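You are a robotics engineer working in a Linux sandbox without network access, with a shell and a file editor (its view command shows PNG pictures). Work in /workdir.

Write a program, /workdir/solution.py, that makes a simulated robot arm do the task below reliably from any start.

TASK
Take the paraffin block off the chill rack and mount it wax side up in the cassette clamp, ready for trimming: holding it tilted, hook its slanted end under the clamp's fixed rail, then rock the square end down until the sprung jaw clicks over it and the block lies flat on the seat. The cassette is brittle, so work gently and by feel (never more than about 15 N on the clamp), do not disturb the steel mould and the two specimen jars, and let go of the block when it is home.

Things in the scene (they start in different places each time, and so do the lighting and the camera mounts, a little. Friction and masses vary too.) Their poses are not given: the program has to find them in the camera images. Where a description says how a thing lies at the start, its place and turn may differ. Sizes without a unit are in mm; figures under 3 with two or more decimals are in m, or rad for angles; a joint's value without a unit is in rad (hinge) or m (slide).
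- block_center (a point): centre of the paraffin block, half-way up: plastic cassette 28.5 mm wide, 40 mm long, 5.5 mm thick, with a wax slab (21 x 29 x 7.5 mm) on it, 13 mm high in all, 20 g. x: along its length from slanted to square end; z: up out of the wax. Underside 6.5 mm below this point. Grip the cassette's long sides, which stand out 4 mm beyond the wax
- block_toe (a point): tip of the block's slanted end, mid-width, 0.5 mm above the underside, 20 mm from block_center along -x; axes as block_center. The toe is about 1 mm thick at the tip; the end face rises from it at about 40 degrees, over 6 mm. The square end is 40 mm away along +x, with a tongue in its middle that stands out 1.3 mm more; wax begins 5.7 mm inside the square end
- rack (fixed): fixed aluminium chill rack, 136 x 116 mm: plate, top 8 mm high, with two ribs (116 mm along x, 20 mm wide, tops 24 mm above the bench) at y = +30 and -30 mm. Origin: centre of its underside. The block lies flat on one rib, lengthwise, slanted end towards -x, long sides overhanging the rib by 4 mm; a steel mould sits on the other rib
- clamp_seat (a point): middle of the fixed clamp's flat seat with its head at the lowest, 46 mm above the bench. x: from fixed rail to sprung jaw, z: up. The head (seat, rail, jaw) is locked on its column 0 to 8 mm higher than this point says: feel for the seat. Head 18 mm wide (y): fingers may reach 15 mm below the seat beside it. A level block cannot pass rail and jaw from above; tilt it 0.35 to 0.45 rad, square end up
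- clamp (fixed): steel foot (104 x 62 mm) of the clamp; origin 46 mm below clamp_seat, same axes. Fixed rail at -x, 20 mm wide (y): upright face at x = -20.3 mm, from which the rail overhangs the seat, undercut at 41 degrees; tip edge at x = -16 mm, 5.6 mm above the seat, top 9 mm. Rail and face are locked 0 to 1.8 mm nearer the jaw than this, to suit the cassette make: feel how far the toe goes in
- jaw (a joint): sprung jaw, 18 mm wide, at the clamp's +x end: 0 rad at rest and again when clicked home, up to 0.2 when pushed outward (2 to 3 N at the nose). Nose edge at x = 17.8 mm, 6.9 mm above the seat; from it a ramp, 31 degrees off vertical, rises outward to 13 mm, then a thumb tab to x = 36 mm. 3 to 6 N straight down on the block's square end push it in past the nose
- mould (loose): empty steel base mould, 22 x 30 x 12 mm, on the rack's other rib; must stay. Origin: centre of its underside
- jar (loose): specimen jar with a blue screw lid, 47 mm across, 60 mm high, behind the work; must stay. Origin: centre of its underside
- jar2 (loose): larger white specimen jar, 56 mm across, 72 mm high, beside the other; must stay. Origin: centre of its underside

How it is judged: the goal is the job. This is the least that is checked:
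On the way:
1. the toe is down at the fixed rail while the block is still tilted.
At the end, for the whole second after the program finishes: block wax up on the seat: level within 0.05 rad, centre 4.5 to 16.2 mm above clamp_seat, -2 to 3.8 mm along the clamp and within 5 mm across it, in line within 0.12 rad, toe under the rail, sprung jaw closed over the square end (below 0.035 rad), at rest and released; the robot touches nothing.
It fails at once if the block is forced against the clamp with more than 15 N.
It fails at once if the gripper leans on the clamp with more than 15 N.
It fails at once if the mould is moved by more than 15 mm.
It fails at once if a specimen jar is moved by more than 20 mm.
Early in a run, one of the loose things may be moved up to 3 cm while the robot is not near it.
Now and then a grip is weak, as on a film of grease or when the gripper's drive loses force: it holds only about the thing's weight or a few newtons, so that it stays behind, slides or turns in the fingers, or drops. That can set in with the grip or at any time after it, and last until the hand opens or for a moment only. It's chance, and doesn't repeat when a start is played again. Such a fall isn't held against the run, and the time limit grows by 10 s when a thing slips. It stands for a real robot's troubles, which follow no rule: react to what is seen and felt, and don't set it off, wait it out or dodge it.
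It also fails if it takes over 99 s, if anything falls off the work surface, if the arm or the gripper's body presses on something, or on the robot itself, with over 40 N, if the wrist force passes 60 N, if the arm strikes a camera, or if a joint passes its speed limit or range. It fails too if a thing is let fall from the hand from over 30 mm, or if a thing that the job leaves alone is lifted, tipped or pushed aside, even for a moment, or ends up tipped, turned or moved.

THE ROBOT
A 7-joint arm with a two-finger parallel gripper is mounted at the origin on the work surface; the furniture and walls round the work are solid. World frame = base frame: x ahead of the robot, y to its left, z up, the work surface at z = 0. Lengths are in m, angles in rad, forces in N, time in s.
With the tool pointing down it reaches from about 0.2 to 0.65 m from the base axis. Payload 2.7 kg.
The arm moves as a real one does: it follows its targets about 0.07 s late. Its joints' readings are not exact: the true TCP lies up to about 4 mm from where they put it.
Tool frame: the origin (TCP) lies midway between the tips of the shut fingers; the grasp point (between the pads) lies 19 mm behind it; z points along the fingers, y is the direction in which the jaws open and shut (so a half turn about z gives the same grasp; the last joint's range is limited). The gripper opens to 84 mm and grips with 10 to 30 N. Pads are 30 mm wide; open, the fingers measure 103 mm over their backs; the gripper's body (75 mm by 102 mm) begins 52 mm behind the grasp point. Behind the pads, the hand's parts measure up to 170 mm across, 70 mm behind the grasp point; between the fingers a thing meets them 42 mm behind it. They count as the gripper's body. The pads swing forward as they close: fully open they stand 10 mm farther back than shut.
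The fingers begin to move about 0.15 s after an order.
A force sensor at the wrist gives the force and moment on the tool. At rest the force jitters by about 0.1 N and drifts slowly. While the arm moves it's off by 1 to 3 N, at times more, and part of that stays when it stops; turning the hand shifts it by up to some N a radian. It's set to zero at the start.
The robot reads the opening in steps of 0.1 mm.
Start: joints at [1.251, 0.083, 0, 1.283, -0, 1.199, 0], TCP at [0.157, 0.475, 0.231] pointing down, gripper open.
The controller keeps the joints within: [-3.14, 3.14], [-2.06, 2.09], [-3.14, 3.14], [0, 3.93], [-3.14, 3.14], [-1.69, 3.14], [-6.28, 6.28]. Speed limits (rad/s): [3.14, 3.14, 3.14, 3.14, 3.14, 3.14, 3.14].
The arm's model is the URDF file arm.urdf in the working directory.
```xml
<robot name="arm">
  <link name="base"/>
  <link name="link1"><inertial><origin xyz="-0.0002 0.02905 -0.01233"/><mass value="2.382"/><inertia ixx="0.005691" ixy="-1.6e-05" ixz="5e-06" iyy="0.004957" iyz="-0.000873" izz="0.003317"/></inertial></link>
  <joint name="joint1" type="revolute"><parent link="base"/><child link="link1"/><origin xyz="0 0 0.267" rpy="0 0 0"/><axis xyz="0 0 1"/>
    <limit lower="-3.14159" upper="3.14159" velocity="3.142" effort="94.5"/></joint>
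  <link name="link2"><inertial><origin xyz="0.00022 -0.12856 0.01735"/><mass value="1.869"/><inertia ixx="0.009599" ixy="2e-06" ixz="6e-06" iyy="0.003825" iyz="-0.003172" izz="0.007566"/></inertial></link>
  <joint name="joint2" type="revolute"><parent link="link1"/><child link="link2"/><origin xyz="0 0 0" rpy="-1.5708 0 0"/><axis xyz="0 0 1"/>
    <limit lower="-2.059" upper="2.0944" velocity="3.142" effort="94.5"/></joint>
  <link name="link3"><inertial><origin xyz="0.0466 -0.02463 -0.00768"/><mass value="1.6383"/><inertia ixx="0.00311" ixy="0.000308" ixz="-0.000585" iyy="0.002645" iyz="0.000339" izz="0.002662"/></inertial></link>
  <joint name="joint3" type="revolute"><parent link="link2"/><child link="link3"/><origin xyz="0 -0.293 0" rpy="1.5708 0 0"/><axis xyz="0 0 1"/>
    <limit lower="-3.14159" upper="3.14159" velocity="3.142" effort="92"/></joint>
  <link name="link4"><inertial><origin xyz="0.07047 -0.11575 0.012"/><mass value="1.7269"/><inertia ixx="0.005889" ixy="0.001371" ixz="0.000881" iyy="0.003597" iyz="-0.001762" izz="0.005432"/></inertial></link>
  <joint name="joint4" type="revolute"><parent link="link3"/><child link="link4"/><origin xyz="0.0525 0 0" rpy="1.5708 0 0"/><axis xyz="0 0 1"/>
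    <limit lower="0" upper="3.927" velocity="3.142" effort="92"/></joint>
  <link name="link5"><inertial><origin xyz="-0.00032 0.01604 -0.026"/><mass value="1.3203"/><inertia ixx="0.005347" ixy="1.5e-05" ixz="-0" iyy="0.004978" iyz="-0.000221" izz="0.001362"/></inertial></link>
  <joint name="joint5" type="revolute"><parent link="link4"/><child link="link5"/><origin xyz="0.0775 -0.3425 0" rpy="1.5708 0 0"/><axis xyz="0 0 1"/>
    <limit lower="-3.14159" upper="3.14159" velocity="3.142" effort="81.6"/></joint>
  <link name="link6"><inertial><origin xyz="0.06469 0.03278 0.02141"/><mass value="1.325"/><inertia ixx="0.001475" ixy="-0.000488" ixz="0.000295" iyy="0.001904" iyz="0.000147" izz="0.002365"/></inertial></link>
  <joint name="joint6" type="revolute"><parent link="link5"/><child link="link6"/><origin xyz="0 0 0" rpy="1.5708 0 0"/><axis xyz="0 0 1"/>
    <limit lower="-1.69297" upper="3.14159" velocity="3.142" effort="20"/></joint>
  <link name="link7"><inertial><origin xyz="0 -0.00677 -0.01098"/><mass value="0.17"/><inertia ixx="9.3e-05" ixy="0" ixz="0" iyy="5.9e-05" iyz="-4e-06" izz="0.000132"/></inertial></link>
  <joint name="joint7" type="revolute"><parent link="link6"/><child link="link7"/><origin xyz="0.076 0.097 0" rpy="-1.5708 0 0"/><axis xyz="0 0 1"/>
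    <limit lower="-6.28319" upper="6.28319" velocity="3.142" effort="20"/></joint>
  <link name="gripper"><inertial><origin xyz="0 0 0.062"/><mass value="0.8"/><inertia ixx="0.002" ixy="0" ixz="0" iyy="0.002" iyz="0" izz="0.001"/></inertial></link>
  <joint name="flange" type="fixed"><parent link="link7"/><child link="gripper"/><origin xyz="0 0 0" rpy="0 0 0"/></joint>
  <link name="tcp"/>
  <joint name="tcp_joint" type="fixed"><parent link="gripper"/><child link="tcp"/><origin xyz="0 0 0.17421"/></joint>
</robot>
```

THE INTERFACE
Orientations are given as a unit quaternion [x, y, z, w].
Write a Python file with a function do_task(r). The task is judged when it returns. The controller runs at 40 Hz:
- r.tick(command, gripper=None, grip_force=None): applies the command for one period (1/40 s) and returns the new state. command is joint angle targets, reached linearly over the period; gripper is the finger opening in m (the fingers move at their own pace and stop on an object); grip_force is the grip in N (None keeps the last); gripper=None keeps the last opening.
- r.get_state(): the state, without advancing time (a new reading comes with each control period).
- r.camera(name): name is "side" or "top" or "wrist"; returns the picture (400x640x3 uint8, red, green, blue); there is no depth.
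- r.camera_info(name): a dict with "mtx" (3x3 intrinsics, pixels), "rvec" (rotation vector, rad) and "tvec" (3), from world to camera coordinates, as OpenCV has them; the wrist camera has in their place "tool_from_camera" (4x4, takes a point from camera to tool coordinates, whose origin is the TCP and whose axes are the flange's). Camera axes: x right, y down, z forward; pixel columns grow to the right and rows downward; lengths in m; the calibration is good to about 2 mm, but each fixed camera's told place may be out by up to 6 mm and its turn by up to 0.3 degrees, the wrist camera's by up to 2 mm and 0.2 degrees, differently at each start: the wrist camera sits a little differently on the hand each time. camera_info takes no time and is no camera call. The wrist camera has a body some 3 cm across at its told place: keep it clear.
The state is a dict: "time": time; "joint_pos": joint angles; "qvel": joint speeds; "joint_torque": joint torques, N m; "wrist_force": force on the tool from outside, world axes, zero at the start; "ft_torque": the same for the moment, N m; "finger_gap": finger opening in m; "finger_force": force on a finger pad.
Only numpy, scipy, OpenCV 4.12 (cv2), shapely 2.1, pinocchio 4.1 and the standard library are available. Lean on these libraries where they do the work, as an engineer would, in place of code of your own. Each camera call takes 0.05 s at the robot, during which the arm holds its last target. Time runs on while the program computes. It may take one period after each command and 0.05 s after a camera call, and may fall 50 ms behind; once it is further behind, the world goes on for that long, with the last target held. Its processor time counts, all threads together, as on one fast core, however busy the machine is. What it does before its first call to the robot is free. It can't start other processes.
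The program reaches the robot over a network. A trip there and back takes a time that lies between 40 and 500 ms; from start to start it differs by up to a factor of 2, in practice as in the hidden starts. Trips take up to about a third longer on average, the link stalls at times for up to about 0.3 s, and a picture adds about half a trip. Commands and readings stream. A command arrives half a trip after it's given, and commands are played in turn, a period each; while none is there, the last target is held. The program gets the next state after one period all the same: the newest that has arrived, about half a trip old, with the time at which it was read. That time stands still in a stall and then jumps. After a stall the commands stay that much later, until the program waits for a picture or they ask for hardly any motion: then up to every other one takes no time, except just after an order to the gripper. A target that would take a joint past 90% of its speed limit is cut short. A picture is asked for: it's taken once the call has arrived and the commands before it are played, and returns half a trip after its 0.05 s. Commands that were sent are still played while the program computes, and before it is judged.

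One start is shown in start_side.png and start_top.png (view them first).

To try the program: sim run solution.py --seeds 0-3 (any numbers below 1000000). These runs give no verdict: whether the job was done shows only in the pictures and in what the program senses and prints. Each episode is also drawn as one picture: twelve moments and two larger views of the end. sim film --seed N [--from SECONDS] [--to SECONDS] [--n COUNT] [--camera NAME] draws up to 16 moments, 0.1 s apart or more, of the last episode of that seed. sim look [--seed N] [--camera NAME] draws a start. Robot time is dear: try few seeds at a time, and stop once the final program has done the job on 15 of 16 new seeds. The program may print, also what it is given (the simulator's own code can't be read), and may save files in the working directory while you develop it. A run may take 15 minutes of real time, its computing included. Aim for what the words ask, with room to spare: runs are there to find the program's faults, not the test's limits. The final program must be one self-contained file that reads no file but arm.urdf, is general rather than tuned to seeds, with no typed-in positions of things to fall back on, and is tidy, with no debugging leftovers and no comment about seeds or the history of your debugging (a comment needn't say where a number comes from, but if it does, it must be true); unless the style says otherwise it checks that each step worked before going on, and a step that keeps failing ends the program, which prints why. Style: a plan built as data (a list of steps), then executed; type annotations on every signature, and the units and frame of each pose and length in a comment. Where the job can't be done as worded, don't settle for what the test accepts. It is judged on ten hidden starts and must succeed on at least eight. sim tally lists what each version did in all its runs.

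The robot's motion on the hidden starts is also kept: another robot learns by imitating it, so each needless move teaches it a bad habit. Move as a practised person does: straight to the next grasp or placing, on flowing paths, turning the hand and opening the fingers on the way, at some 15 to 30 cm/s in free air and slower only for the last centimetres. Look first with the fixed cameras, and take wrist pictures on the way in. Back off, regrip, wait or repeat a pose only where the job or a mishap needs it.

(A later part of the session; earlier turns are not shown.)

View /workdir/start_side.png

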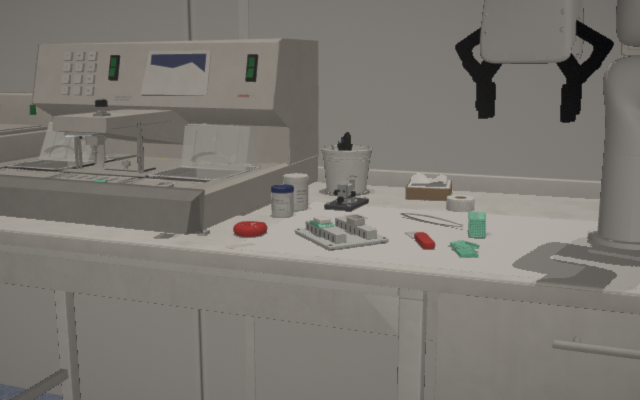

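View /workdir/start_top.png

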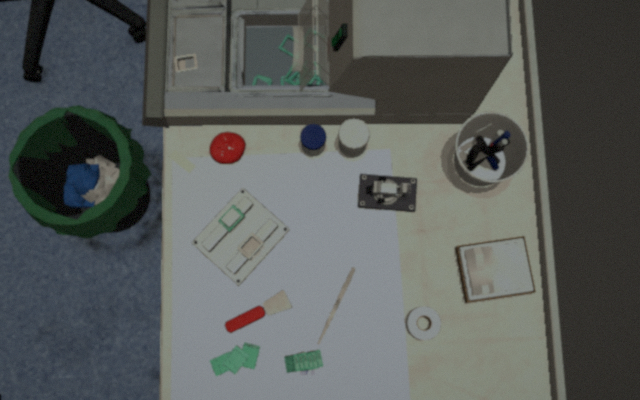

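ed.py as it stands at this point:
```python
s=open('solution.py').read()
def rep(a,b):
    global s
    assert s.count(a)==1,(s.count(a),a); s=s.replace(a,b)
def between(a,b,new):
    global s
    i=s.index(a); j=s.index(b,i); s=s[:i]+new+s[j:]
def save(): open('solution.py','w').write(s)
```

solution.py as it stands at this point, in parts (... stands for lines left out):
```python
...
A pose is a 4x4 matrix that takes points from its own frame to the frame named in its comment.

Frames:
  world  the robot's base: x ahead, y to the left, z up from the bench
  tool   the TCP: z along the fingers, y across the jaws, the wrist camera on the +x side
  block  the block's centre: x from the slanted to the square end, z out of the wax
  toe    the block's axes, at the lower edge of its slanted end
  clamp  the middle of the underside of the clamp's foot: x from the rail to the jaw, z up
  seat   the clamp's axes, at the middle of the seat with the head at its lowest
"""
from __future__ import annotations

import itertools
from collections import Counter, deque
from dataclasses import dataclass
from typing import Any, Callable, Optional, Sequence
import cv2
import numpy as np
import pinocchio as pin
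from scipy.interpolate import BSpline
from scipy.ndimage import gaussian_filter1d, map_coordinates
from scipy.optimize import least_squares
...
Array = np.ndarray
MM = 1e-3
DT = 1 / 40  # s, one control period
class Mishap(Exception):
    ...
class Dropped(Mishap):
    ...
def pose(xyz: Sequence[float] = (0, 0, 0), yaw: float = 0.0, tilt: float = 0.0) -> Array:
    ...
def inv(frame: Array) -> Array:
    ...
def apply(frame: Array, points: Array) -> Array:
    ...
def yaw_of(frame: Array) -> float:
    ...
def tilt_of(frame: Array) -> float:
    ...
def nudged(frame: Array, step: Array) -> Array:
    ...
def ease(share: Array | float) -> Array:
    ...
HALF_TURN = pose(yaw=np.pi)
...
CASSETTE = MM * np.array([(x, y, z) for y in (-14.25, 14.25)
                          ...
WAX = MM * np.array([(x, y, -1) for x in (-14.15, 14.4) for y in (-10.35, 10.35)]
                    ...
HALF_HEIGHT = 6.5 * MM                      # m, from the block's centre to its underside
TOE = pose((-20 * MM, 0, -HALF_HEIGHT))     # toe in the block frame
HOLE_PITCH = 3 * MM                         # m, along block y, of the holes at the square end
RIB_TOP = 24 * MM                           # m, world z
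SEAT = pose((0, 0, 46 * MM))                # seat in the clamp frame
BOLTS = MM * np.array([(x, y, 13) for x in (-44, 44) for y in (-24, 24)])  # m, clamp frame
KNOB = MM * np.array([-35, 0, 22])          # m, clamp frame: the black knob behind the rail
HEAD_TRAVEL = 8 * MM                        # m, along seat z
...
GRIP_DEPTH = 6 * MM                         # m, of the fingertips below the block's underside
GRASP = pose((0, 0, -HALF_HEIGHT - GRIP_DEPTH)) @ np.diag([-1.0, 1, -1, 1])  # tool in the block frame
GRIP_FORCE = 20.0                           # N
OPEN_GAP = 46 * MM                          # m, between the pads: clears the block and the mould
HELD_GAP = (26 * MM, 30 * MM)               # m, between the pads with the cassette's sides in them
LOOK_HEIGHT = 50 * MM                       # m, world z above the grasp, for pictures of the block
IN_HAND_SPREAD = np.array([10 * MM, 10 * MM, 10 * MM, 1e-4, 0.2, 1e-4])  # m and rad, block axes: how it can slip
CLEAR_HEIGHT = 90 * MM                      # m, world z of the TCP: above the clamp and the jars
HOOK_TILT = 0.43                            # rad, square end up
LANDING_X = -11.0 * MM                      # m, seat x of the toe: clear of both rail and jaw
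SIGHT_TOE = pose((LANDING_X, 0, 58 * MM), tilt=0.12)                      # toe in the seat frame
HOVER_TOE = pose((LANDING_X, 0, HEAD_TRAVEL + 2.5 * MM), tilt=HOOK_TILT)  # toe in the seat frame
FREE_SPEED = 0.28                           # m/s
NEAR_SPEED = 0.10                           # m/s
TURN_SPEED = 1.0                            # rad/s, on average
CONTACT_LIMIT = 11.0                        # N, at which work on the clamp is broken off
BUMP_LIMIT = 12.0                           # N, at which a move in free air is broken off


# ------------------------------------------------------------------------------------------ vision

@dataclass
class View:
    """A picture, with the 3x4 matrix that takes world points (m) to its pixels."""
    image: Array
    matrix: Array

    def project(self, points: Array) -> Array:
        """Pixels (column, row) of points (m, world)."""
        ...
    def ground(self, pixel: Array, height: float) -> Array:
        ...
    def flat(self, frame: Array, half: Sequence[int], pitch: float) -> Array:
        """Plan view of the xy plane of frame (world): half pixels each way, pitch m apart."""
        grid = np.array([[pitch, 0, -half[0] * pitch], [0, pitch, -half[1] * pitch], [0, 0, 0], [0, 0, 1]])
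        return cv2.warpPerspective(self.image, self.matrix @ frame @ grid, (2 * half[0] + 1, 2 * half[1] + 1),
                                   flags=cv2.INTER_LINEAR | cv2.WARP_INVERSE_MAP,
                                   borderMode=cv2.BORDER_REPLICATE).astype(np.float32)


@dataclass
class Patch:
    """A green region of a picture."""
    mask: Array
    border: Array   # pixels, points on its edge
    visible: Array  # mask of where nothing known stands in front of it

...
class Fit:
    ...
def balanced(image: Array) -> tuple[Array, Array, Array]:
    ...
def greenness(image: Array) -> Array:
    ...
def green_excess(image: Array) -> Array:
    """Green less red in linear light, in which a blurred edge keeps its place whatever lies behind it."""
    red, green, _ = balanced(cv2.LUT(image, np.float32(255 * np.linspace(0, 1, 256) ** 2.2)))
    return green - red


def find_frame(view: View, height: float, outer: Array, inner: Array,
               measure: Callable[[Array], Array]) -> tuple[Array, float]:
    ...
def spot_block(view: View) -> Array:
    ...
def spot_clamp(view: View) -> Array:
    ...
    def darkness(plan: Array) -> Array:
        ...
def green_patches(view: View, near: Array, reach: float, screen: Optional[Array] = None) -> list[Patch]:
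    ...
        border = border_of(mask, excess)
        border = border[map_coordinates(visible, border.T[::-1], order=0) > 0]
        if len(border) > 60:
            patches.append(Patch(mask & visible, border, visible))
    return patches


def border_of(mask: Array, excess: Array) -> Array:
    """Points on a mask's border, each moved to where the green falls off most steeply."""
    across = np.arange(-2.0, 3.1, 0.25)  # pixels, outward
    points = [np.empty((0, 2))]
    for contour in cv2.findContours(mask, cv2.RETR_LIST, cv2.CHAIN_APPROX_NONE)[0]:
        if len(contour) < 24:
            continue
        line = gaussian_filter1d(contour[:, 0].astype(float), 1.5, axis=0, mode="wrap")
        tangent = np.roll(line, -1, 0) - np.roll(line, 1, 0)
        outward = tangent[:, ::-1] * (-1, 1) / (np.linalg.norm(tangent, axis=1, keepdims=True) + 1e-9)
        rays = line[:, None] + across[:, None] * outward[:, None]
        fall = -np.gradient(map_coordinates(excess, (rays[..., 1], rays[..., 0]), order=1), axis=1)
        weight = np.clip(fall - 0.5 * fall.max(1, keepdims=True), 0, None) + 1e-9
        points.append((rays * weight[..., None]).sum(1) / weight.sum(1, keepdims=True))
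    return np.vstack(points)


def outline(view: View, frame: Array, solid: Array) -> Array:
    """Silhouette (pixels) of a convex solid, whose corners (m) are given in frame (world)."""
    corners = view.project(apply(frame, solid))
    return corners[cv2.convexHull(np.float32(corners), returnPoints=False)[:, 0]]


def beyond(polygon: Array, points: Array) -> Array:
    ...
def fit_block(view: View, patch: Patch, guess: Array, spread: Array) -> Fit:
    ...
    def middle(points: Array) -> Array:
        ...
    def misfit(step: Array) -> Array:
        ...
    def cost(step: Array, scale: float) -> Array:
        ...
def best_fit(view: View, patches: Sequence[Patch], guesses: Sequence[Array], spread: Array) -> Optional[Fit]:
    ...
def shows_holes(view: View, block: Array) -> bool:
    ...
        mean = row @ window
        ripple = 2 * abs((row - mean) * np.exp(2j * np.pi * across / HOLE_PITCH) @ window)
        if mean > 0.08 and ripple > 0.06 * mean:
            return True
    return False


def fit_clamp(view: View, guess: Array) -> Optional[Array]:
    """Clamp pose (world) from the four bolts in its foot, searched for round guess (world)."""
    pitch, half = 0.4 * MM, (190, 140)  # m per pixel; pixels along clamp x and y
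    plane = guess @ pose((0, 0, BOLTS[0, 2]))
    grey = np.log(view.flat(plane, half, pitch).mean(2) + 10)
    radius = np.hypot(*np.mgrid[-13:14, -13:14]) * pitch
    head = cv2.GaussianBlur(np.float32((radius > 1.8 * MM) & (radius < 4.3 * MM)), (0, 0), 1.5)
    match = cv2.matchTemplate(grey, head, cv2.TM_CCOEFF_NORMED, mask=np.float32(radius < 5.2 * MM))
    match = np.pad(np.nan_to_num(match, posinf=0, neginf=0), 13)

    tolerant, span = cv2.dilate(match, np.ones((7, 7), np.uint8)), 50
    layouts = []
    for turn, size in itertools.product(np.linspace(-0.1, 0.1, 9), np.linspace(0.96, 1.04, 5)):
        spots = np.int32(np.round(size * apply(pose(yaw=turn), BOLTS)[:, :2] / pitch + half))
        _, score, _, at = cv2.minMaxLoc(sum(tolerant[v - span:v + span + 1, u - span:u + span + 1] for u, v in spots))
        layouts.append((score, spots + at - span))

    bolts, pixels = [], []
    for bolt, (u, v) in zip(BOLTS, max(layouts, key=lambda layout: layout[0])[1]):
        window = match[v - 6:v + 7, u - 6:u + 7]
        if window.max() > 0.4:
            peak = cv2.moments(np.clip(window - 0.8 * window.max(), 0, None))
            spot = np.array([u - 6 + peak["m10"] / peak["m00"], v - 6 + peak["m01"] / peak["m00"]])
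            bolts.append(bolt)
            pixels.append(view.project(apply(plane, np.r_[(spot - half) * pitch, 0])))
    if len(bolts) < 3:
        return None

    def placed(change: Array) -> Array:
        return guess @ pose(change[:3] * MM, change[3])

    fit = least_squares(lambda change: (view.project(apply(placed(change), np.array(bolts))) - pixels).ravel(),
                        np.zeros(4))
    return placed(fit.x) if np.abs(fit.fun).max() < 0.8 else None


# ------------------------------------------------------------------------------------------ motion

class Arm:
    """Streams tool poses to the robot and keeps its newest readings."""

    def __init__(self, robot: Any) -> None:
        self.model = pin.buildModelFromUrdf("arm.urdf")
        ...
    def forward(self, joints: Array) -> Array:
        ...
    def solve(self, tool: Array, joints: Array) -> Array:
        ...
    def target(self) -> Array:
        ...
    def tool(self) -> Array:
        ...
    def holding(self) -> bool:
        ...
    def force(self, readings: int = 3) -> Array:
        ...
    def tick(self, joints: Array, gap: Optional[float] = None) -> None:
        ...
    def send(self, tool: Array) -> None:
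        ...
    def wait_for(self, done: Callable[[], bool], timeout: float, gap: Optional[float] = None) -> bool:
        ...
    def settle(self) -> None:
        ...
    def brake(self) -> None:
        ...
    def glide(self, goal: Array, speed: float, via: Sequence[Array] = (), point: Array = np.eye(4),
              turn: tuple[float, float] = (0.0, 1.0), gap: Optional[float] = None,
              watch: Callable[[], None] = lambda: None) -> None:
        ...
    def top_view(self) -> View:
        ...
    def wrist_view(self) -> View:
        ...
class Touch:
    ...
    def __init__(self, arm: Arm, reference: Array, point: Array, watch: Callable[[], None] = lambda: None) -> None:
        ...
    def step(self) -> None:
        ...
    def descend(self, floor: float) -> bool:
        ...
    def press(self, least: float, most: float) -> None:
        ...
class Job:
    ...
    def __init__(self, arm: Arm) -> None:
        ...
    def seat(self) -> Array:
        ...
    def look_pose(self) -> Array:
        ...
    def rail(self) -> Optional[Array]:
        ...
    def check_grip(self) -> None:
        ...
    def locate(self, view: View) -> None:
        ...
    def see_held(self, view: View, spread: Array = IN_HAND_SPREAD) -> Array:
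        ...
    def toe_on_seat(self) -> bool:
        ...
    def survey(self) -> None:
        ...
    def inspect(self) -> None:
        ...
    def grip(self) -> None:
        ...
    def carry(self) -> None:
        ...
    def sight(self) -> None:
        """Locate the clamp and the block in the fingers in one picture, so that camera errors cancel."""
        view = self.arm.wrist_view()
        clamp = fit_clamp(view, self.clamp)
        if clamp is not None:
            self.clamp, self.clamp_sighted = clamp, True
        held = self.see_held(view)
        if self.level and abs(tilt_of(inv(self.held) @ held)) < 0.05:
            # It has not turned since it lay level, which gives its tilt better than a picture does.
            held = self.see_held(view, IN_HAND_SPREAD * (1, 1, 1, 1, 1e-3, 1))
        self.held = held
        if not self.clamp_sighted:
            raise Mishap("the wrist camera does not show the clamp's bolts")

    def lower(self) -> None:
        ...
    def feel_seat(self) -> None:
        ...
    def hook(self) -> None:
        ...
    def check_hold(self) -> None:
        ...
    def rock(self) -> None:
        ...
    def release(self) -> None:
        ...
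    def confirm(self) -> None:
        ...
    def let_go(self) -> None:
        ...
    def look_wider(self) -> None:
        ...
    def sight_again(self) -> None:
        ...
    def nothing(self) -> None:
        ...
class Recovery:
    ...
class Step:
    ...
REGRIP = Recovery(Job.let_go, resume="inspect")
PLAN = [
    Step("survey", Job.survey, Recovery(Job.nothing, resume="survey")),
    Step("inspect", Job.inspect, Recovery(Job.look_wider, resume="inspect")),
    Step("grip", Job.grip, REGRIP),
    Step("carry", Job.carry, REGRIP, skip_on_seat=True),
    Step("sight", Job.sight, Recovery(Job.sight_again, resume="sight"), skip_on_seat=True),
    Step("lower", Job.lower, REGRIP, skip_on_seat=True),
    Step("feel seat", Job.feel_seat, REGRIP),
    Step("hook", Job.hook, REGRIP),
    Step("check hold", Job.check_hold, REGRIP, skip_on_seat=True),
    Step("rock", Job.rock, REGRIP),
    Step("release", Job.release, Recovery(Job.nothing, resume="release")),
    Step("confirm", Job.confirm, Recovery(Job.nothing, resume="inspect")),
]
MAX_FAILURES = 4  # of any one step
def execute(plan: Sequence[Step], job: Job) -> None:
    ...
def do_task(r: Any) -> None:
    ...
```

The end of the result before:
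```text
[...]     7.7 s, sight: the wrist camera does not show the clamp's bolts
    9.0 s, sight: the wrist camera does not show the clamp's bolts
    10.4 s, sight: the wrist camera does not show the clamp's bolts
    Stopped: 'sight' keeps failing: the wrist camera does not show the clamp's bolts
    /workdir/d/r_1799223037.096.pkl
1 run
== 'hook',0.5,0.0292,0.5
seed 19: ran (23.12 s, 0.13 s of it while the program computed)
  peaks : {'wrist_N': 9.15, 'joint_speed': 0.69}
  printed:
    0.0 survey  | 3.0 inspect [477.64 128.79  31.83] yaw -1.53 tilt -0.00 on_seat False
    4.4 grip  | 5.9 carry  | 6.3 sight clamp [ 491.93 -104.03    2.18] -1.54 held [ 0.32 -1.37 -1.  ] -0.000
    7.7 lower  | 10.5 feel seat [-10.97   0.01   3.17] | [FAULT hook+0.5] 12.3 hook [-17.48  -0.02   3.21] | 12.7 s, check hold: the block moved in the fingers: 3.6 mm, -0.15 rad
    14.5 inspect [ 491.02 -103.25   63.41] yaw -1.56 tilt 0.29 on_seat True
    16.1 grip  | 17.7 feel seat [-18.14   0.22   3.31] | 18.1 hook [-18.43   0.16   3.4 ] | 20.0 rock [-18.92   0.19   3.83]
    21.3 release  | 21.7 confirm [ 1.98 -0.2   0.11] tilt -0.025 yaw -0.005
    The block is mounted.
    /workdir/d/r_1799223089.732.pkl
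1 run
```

```bash
cd /workdir; python3 tr.py -2 grip >/dev/null 2>&1; python3 - <<'E'
from solution import *
import pickle,glob
fs=sorted(glob.glob('d/r_*')); D=pickle.load(open(fs[-2],'rb')); ims=[]
for V in D['views'][2:4]:
    v=View(V['image'],V['matrix']); ims.append(cv2.resize(np.uint8(v.flat(V['clamp']@pose((0,0,.013)),(190,140),.4*MM))[...,::-1],None,fx=2,fy=2))
D=pickle.load(open(fs[-3],'rb'))
b=[cv2.resize(V['image'][130:300,250:420,::-1],(508,508),interpolation=cv2.INTER_CUBIC) for V in D['views'][2:5]]
cv2.imwrite('m1.png',np.vstack([np.hstack(ims),np.hstack(b)]))
E
python3 tr.py -3
```

View /workdir/m1.png

View /workdir/m.png

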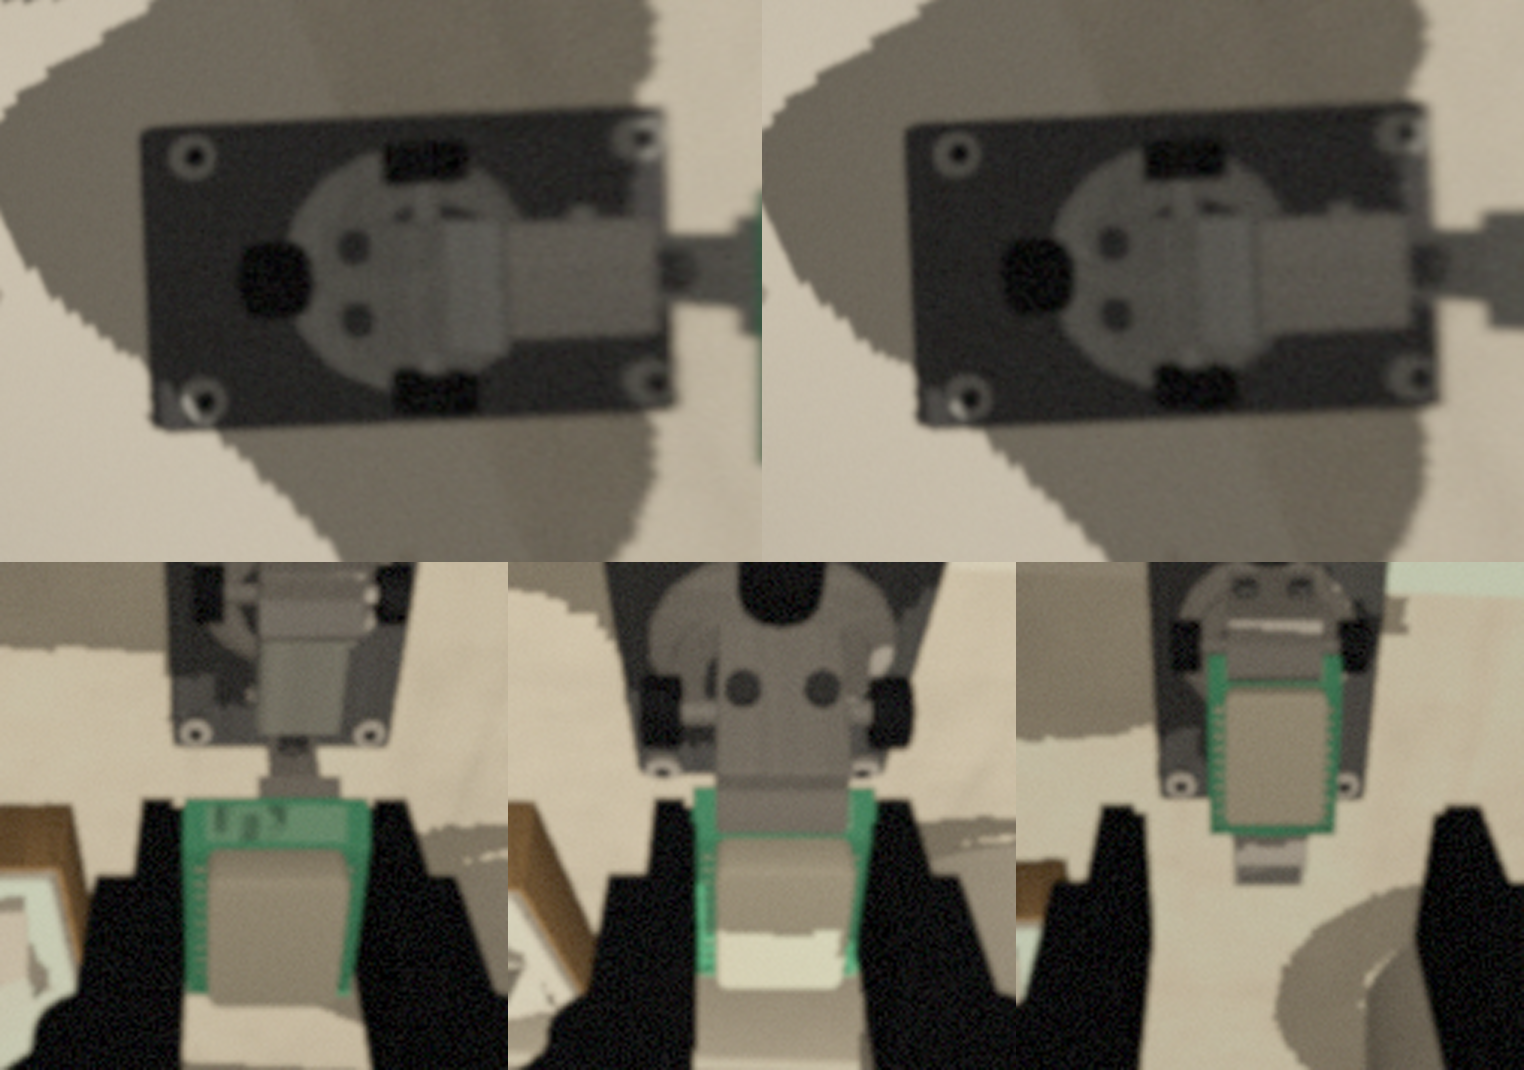

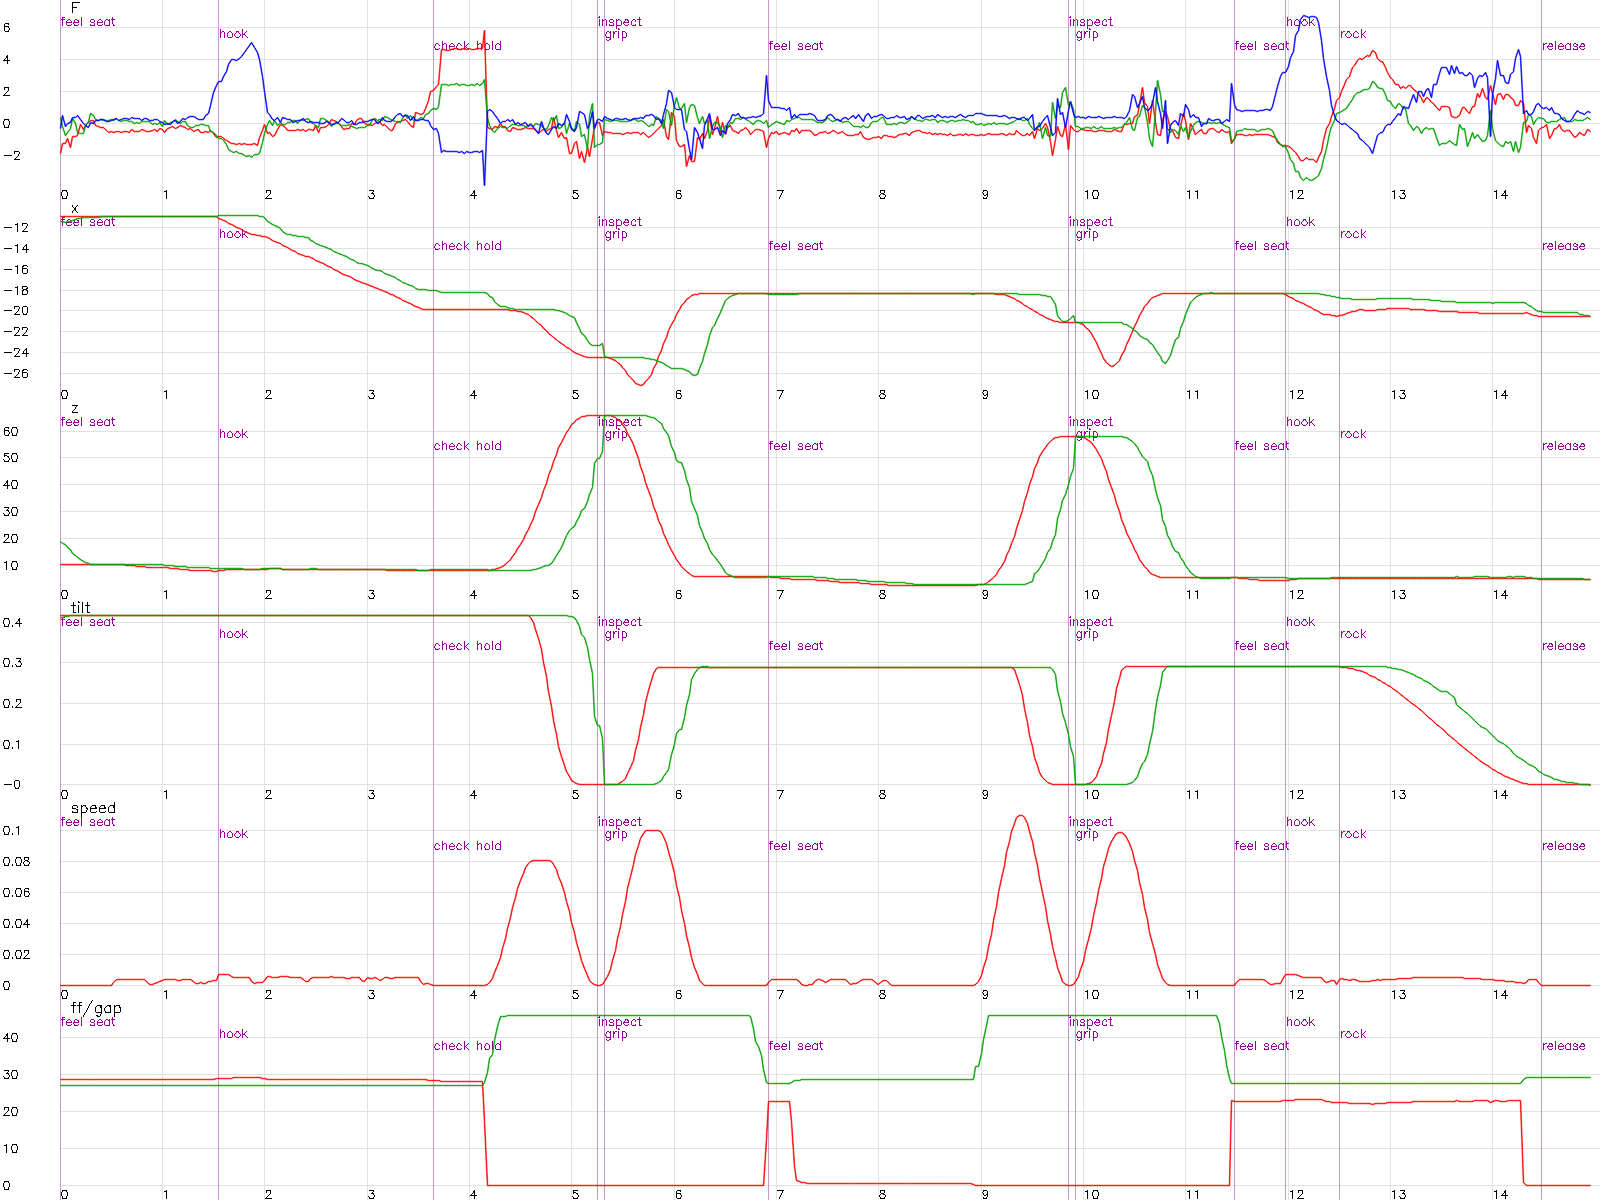

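```bash
cd /workdir; cp solution.py old_bolts.py; python3 - <<'E'
from ed import *
between("def fit_clamp","# ------------------------------------------------------------------------------------------ motion",'''def fit_clamp(view: View, guess: Array) -> Optional[Array]:
    """Clamp pose (world) from the outline of its dark foot, searched for round guess (world)."""
    pitch, half = MM, (84, 64)  # m per pixel; pixels along clamp x and y
    plan = np.log(view.flat(guess @ pose((0, 0, FOOT[:, 2].max())), half, pitch).mean(2) + 10)
    rows, columns = np.mgrid[-42:43, -62:63]
    cells = pitch * np.dstack([columns, rows, 0 * rows])  # m, guess's axes
    matches = []
    for turn in np.linspace(-0.12, 0.12, 9):
        out = (np.abs(apply(pose(yaw=-turn), cells)[..., :2]) - FOOT[:, :2].max(0)).max(2) / (2 * MM)
        template = np.float32(out * np.exp(-out * out / 2))  # dark inside the outline, pale outside
        _, score, _, at = cv2.minMaxLoc(cv2.matchTemplate(plan, template, cv2.TM_CCOEFF))
        matches.append((score, *(np.add(at, (62, 42)) - half) * pitch, turn))
    _, x, y, turn = max(matches)
    clamp = guess @ pose((x, y, 0), turn)

    light = cv2.GaussianBlur(cv2.LUT(view.image, LINEAR_LIGHT).mean(2), (0, 0), 0.7)
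    for reach in (6.0, 2.5):  # pixels
        across = np.arange(-reach, reach + 0.1, 0.25)
        corners, edges = outline(view, clamp, FOOT), []
        for start, side in zip(corners, np.roll(corners, -1, 0) - corners):
            length = np.linalg.norm(side)
            line = start + np.arange(6, length - 6, 2)[:, None] * side / length
            edges.append(line[:, None] + across[:, None] * side[::-1] * (1, -1) / length)
        points = steepest(-light, np.vstack(edges))

        def misfit(change: Array) -> Array:
            return beyond(outline(view, clamp @ pose(change[:3] * MM, change[3]), FOOT), points)

        fit = least_squares(misfit, np.zeros(4), loss="cauchy", f_scale=reach / 6, x_scale=(1, 1, 1, 0.02))
        clamp = clamp @ pose(fit.x[:3] * MM, fit.x[3])
    return clamp if np.mean(np.abs(fit.fun) < 0.8) > 0.65 and abs(clamp[2, 3]) < 12 * MM else None


''')
between("def border_of","def outline",'''def steepest(field: Array, rays: Array) -> Array:
    """On each ray (a row of evenly spaced pixels), the point at which field falls most steeply."""
    fall = -np.gradient(map_coordinates(field, (rays[..., 1], rays[..., 0]), order=1), axis=1)
    weight = np.clip(fall - 0.5 * fall.max(1, keepdims=True), 0, None) + 1e-9
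    return (rays * weight[..., None]).sum(1) / weight.sum(1, keepdims=True)


def border_of(mask: Array, excess: Array) -> Array:
    """Points (pixels) on a mask's border, each moved to where the green falls off most steeply."""
    across = np.arange(-2.0, 3.1, 0.25)  # pixels, outward
    points = [np.empty((0, 2))]
    for contour in cv2.findContours(mask, cv2.RETR_LIST, cv2.CHAIN_APPROX_NONE)[0]:
        if len(contour) < 24:
            continue
        line = gaussian_filter1d(contour[:, 0].astype(float), 1.5, axis=0, mode="wrap")
        tangent = np.roll(line, -1, 0) - np.roll(line, 1, 0)
        outward = tangent[:, ::-1] * (-1, 1) / (np.linalg.norm(tangent, axis=1, keepdims=True) + 1e-9)
        points.append(steepest(excess, line[:, None] + across[:, None] * outward[:, None]))
    return np.vstack(points)


''')
rep('''    """Green less red in linear light, in which a blurred edge keeps its place whatever lies behind it."""
    red, green, _ = balanced(cv2.LUT(image, np.float32(255 * np.linspace(0, 1, 256) ** 2.2)))''','''    """Green less red, in linear light."""
    red, green, _ = balanced(cv2.LUT(image, LINEAR_LIGHT))''')
rep('''@dataclass
class View:''','''# Undoes the cameras' gamma: in linear light a blurred edge keeps its place whatever lies behind it.
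LINEAR_LIGHT = np.float32(255 * np.linspace(0, 1, 256) ** 2.2)


@dataclass
class View:''')
between("BOLTS = ","KNOB =","FOOT = MM * np.array(list(itertools.product((-52, 52), (-31, 31), (2, 9))))  # m, clamp frame: its corners\n")
rep("the clamp's bolts","the clamp's foot")
save()
E
cat > v13.py <<'E'
from solution import *
import solution,old_bolts,pickle,glob,sys,time
np.set_printoptions(precision=2,suppress=True,linewidth=170)
S=[]
for n,f in enumerate(sorted(glob.glob('d/r_*'))):
    for V in pickle.load(open(f,'rb'))['views']:
        if V['step']=='sight':
            v=View(V['image'],V['matrix']); S.append((n,v,V['clamp'],old_bolts.fit_clamp(v,V['clamp'])))
ls=solution.least_squares; last={}
def l2(*a,**k): r=ls(*a,**k); last['in']=np.mean(abs(r.fun)<.8); last['m']=np.median(abs(r.fun)); return r
solution.least_squares=l2
def run(hx,hy,zb,zt,show=False):
    solution.FOOT=MM*np.array(list(itertools.product((-hx,hx),(-hy,hy),(zb,zt)))); E=[]
    for n,v,g,b in S:
        t=time.time(); c=fit_clamp(v,g)
        d=None if c is None or b is None else np.r_[(inv(b)@c)[:3,3]*1e3,yaw_of(inv(b)@c)*100,last['in'],last['m']]
        if d is not None: E.append(d)
        if show: print(n,c is not None and (inv(g)@c)[:3,3]*1e3,d,round(last['in'],2),round(time.time()-t,3))
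    print((hx,hy,zb,zt),len(E),np.mean(E,0),np.std(E,0))
if len(sys.argv)>1: run(*eval(sys.argv[1]),True)
else:
  for a in ((52,31,2,9),(52,31,2,10),(52,31,3,10),(52,31,2,8),(52,30.7,2,9),(52,30.5,2,10),(52,30.5,3,10),(52,30.5,2,9)): run(*a)
E
python3 v13.py;  python3 v13.py 52,31,2,9
```

```text
(52, 31, 2, 9) 19 [ 0.45  0.01 -0.5   0.03  0.95  0.1 ] [0.21 0.07 0.25 0.07 0.04 0.02]
(52, 31, 2, 10) 19 [ 0.73  0.02 -1.66  0.03  0.95  0.1 ] [0.24 0.08 0.28 0.07 0.03 0.02]
(52, 31, 3, 10) 19 [ 0.45  0.   -1.49  0.03  0.95  0.1 ] [0.21 0.08 0.26 0.07 0.04 0.02]
(52, 31, 2, 8) 19 [ 0.17 -0.01  0.67  0.03  0.95  0.11] [0.18 0.07 0.24 0.07 0.04 0.03]
(52, 30.7, 2, 9) 19 [-0.02 -0.08  0.88  0.05  0.93  0.13] [0.28 0.08 0.23 0.07 0.04 0.02]
(52, 30.5, 2, 10) 19 [-0.1  -0.17  1.24  0.04  0.83  0.11] [0.29 0.11 0.2  0.07 0.03 0.02]
(52, 30.5, 3, 10) 19 [-0.37 -0.17  1.2   0.04  0.85  0.12] [0.29 0.11 0.2  0.07 0.03 0.02]
(52, 30.5, 2, 9) 19 [-0.37 -0.17  2.19  0.04  0.85  0.12] [0.29 0.11 0.2  0.07 0.03 0.02]
0 [ 0.45 -1.11  2.6 ] [ 0.49 -0.03 -0.42  0.06  0.98  0.1 ] 0.98 0.055
1 [9.15 6.52 2.29] [ 0.75 -0.03 -0.74 -0.1   0.94  0.09] 0.94 0.053
2 [ 3.48 -2.22  1.95] [ 0.56  0.1  -0.34  0.16  0.95  0.07] 0.95 0.051
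3 [-4.5   2.49  2.25] [ 0.55  0.13 -0.72  0.11  0.95  0.09] 0.95 0.053
4 [ 2.64 -1.15  2.38] [ 0.28  0.01 -0.41  0.07  0.96  0.13] 0.96 0.053
5 [-1.88  1.44  3.18] [ 0.21 -0.03 -0.4  -0.01  1.    0.12] 1.0 0.052
6 [1.08 5.02 0.04] [ 0.55  0.09 -0.74  0.01  0.97  0.09] 0.97 0.052
7 [ 1.84 -2.9   2.44] [-0.03 -0.1  -0.1  -0.02  0.89  0.14] 0.89 0.057
8 [4.98 1.86 1.04] [ 0.42 -0.03 -0.38 -0.    0.97  0.08] 0.97 0.05
9 [-2.26 12.95  2.19] [ 0.52 -0.12 -0.26  0.04  0.86  0.09] 0.86 0.086
10 [-1.42  2.86  2.26] [ 0.36  0.07 -0.34  0.01  0.95  0.11] 0.95 0.087
11 [5.13 2.26 2.09] [ 0.71  0.03 -1.   -0.03  0.96  0.07] 0.96 0.065
12 [2.1  0.01 2.53] [ 0.14 -0.03 -0.22  0.05  0.95  0.11] 0.95 0.058
13 [8.3  4.06 2.2 ] [ 0.6   0.11 -0.37  0.05  0.99  0.07] 0.99 0.051
14 [4.89 2.61 2.76] [ 0.69  0.02 -0.85  0.04  0.96  0.09] 0.96 0.063
14 [ 0.92 -0.18 -0.68] [ 0.55  0.01 -0.64 -0.07  1.    0.07] 1.0 0.054
15 [-1.55  6.57  3.29] [ 0.52 -0.06 -0.76  0.16  0.92  0.1 ] 0.92 0.058
16 [4.28 8.16 2.49] [ 0.14 -0.09 -0.13 -0.02  0.88  0.15] 0.88 0.062
17 [ 6.92 -2.42  3.27] None 0.96 0.053
17 [ 7.45 -3.12  3.26] None 0.96 0.054
17 [ 7.46 -3.15  3.21] None 0.98 0.058
17 [ 7.53 -3.13  3.07] None 0.95 0.051
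18 [ 8.62 -1.96  1.58] [ 0.6   0.09 -0.6   0.12  0.97  0.08] 0.97 0.06
(52, 31, 2, 9) 19 [ 0.45  0.01 -0.5   0.03  0.95  0.1 ] [0.21 0.07 0.25 0.07 0.04 0.02]
```

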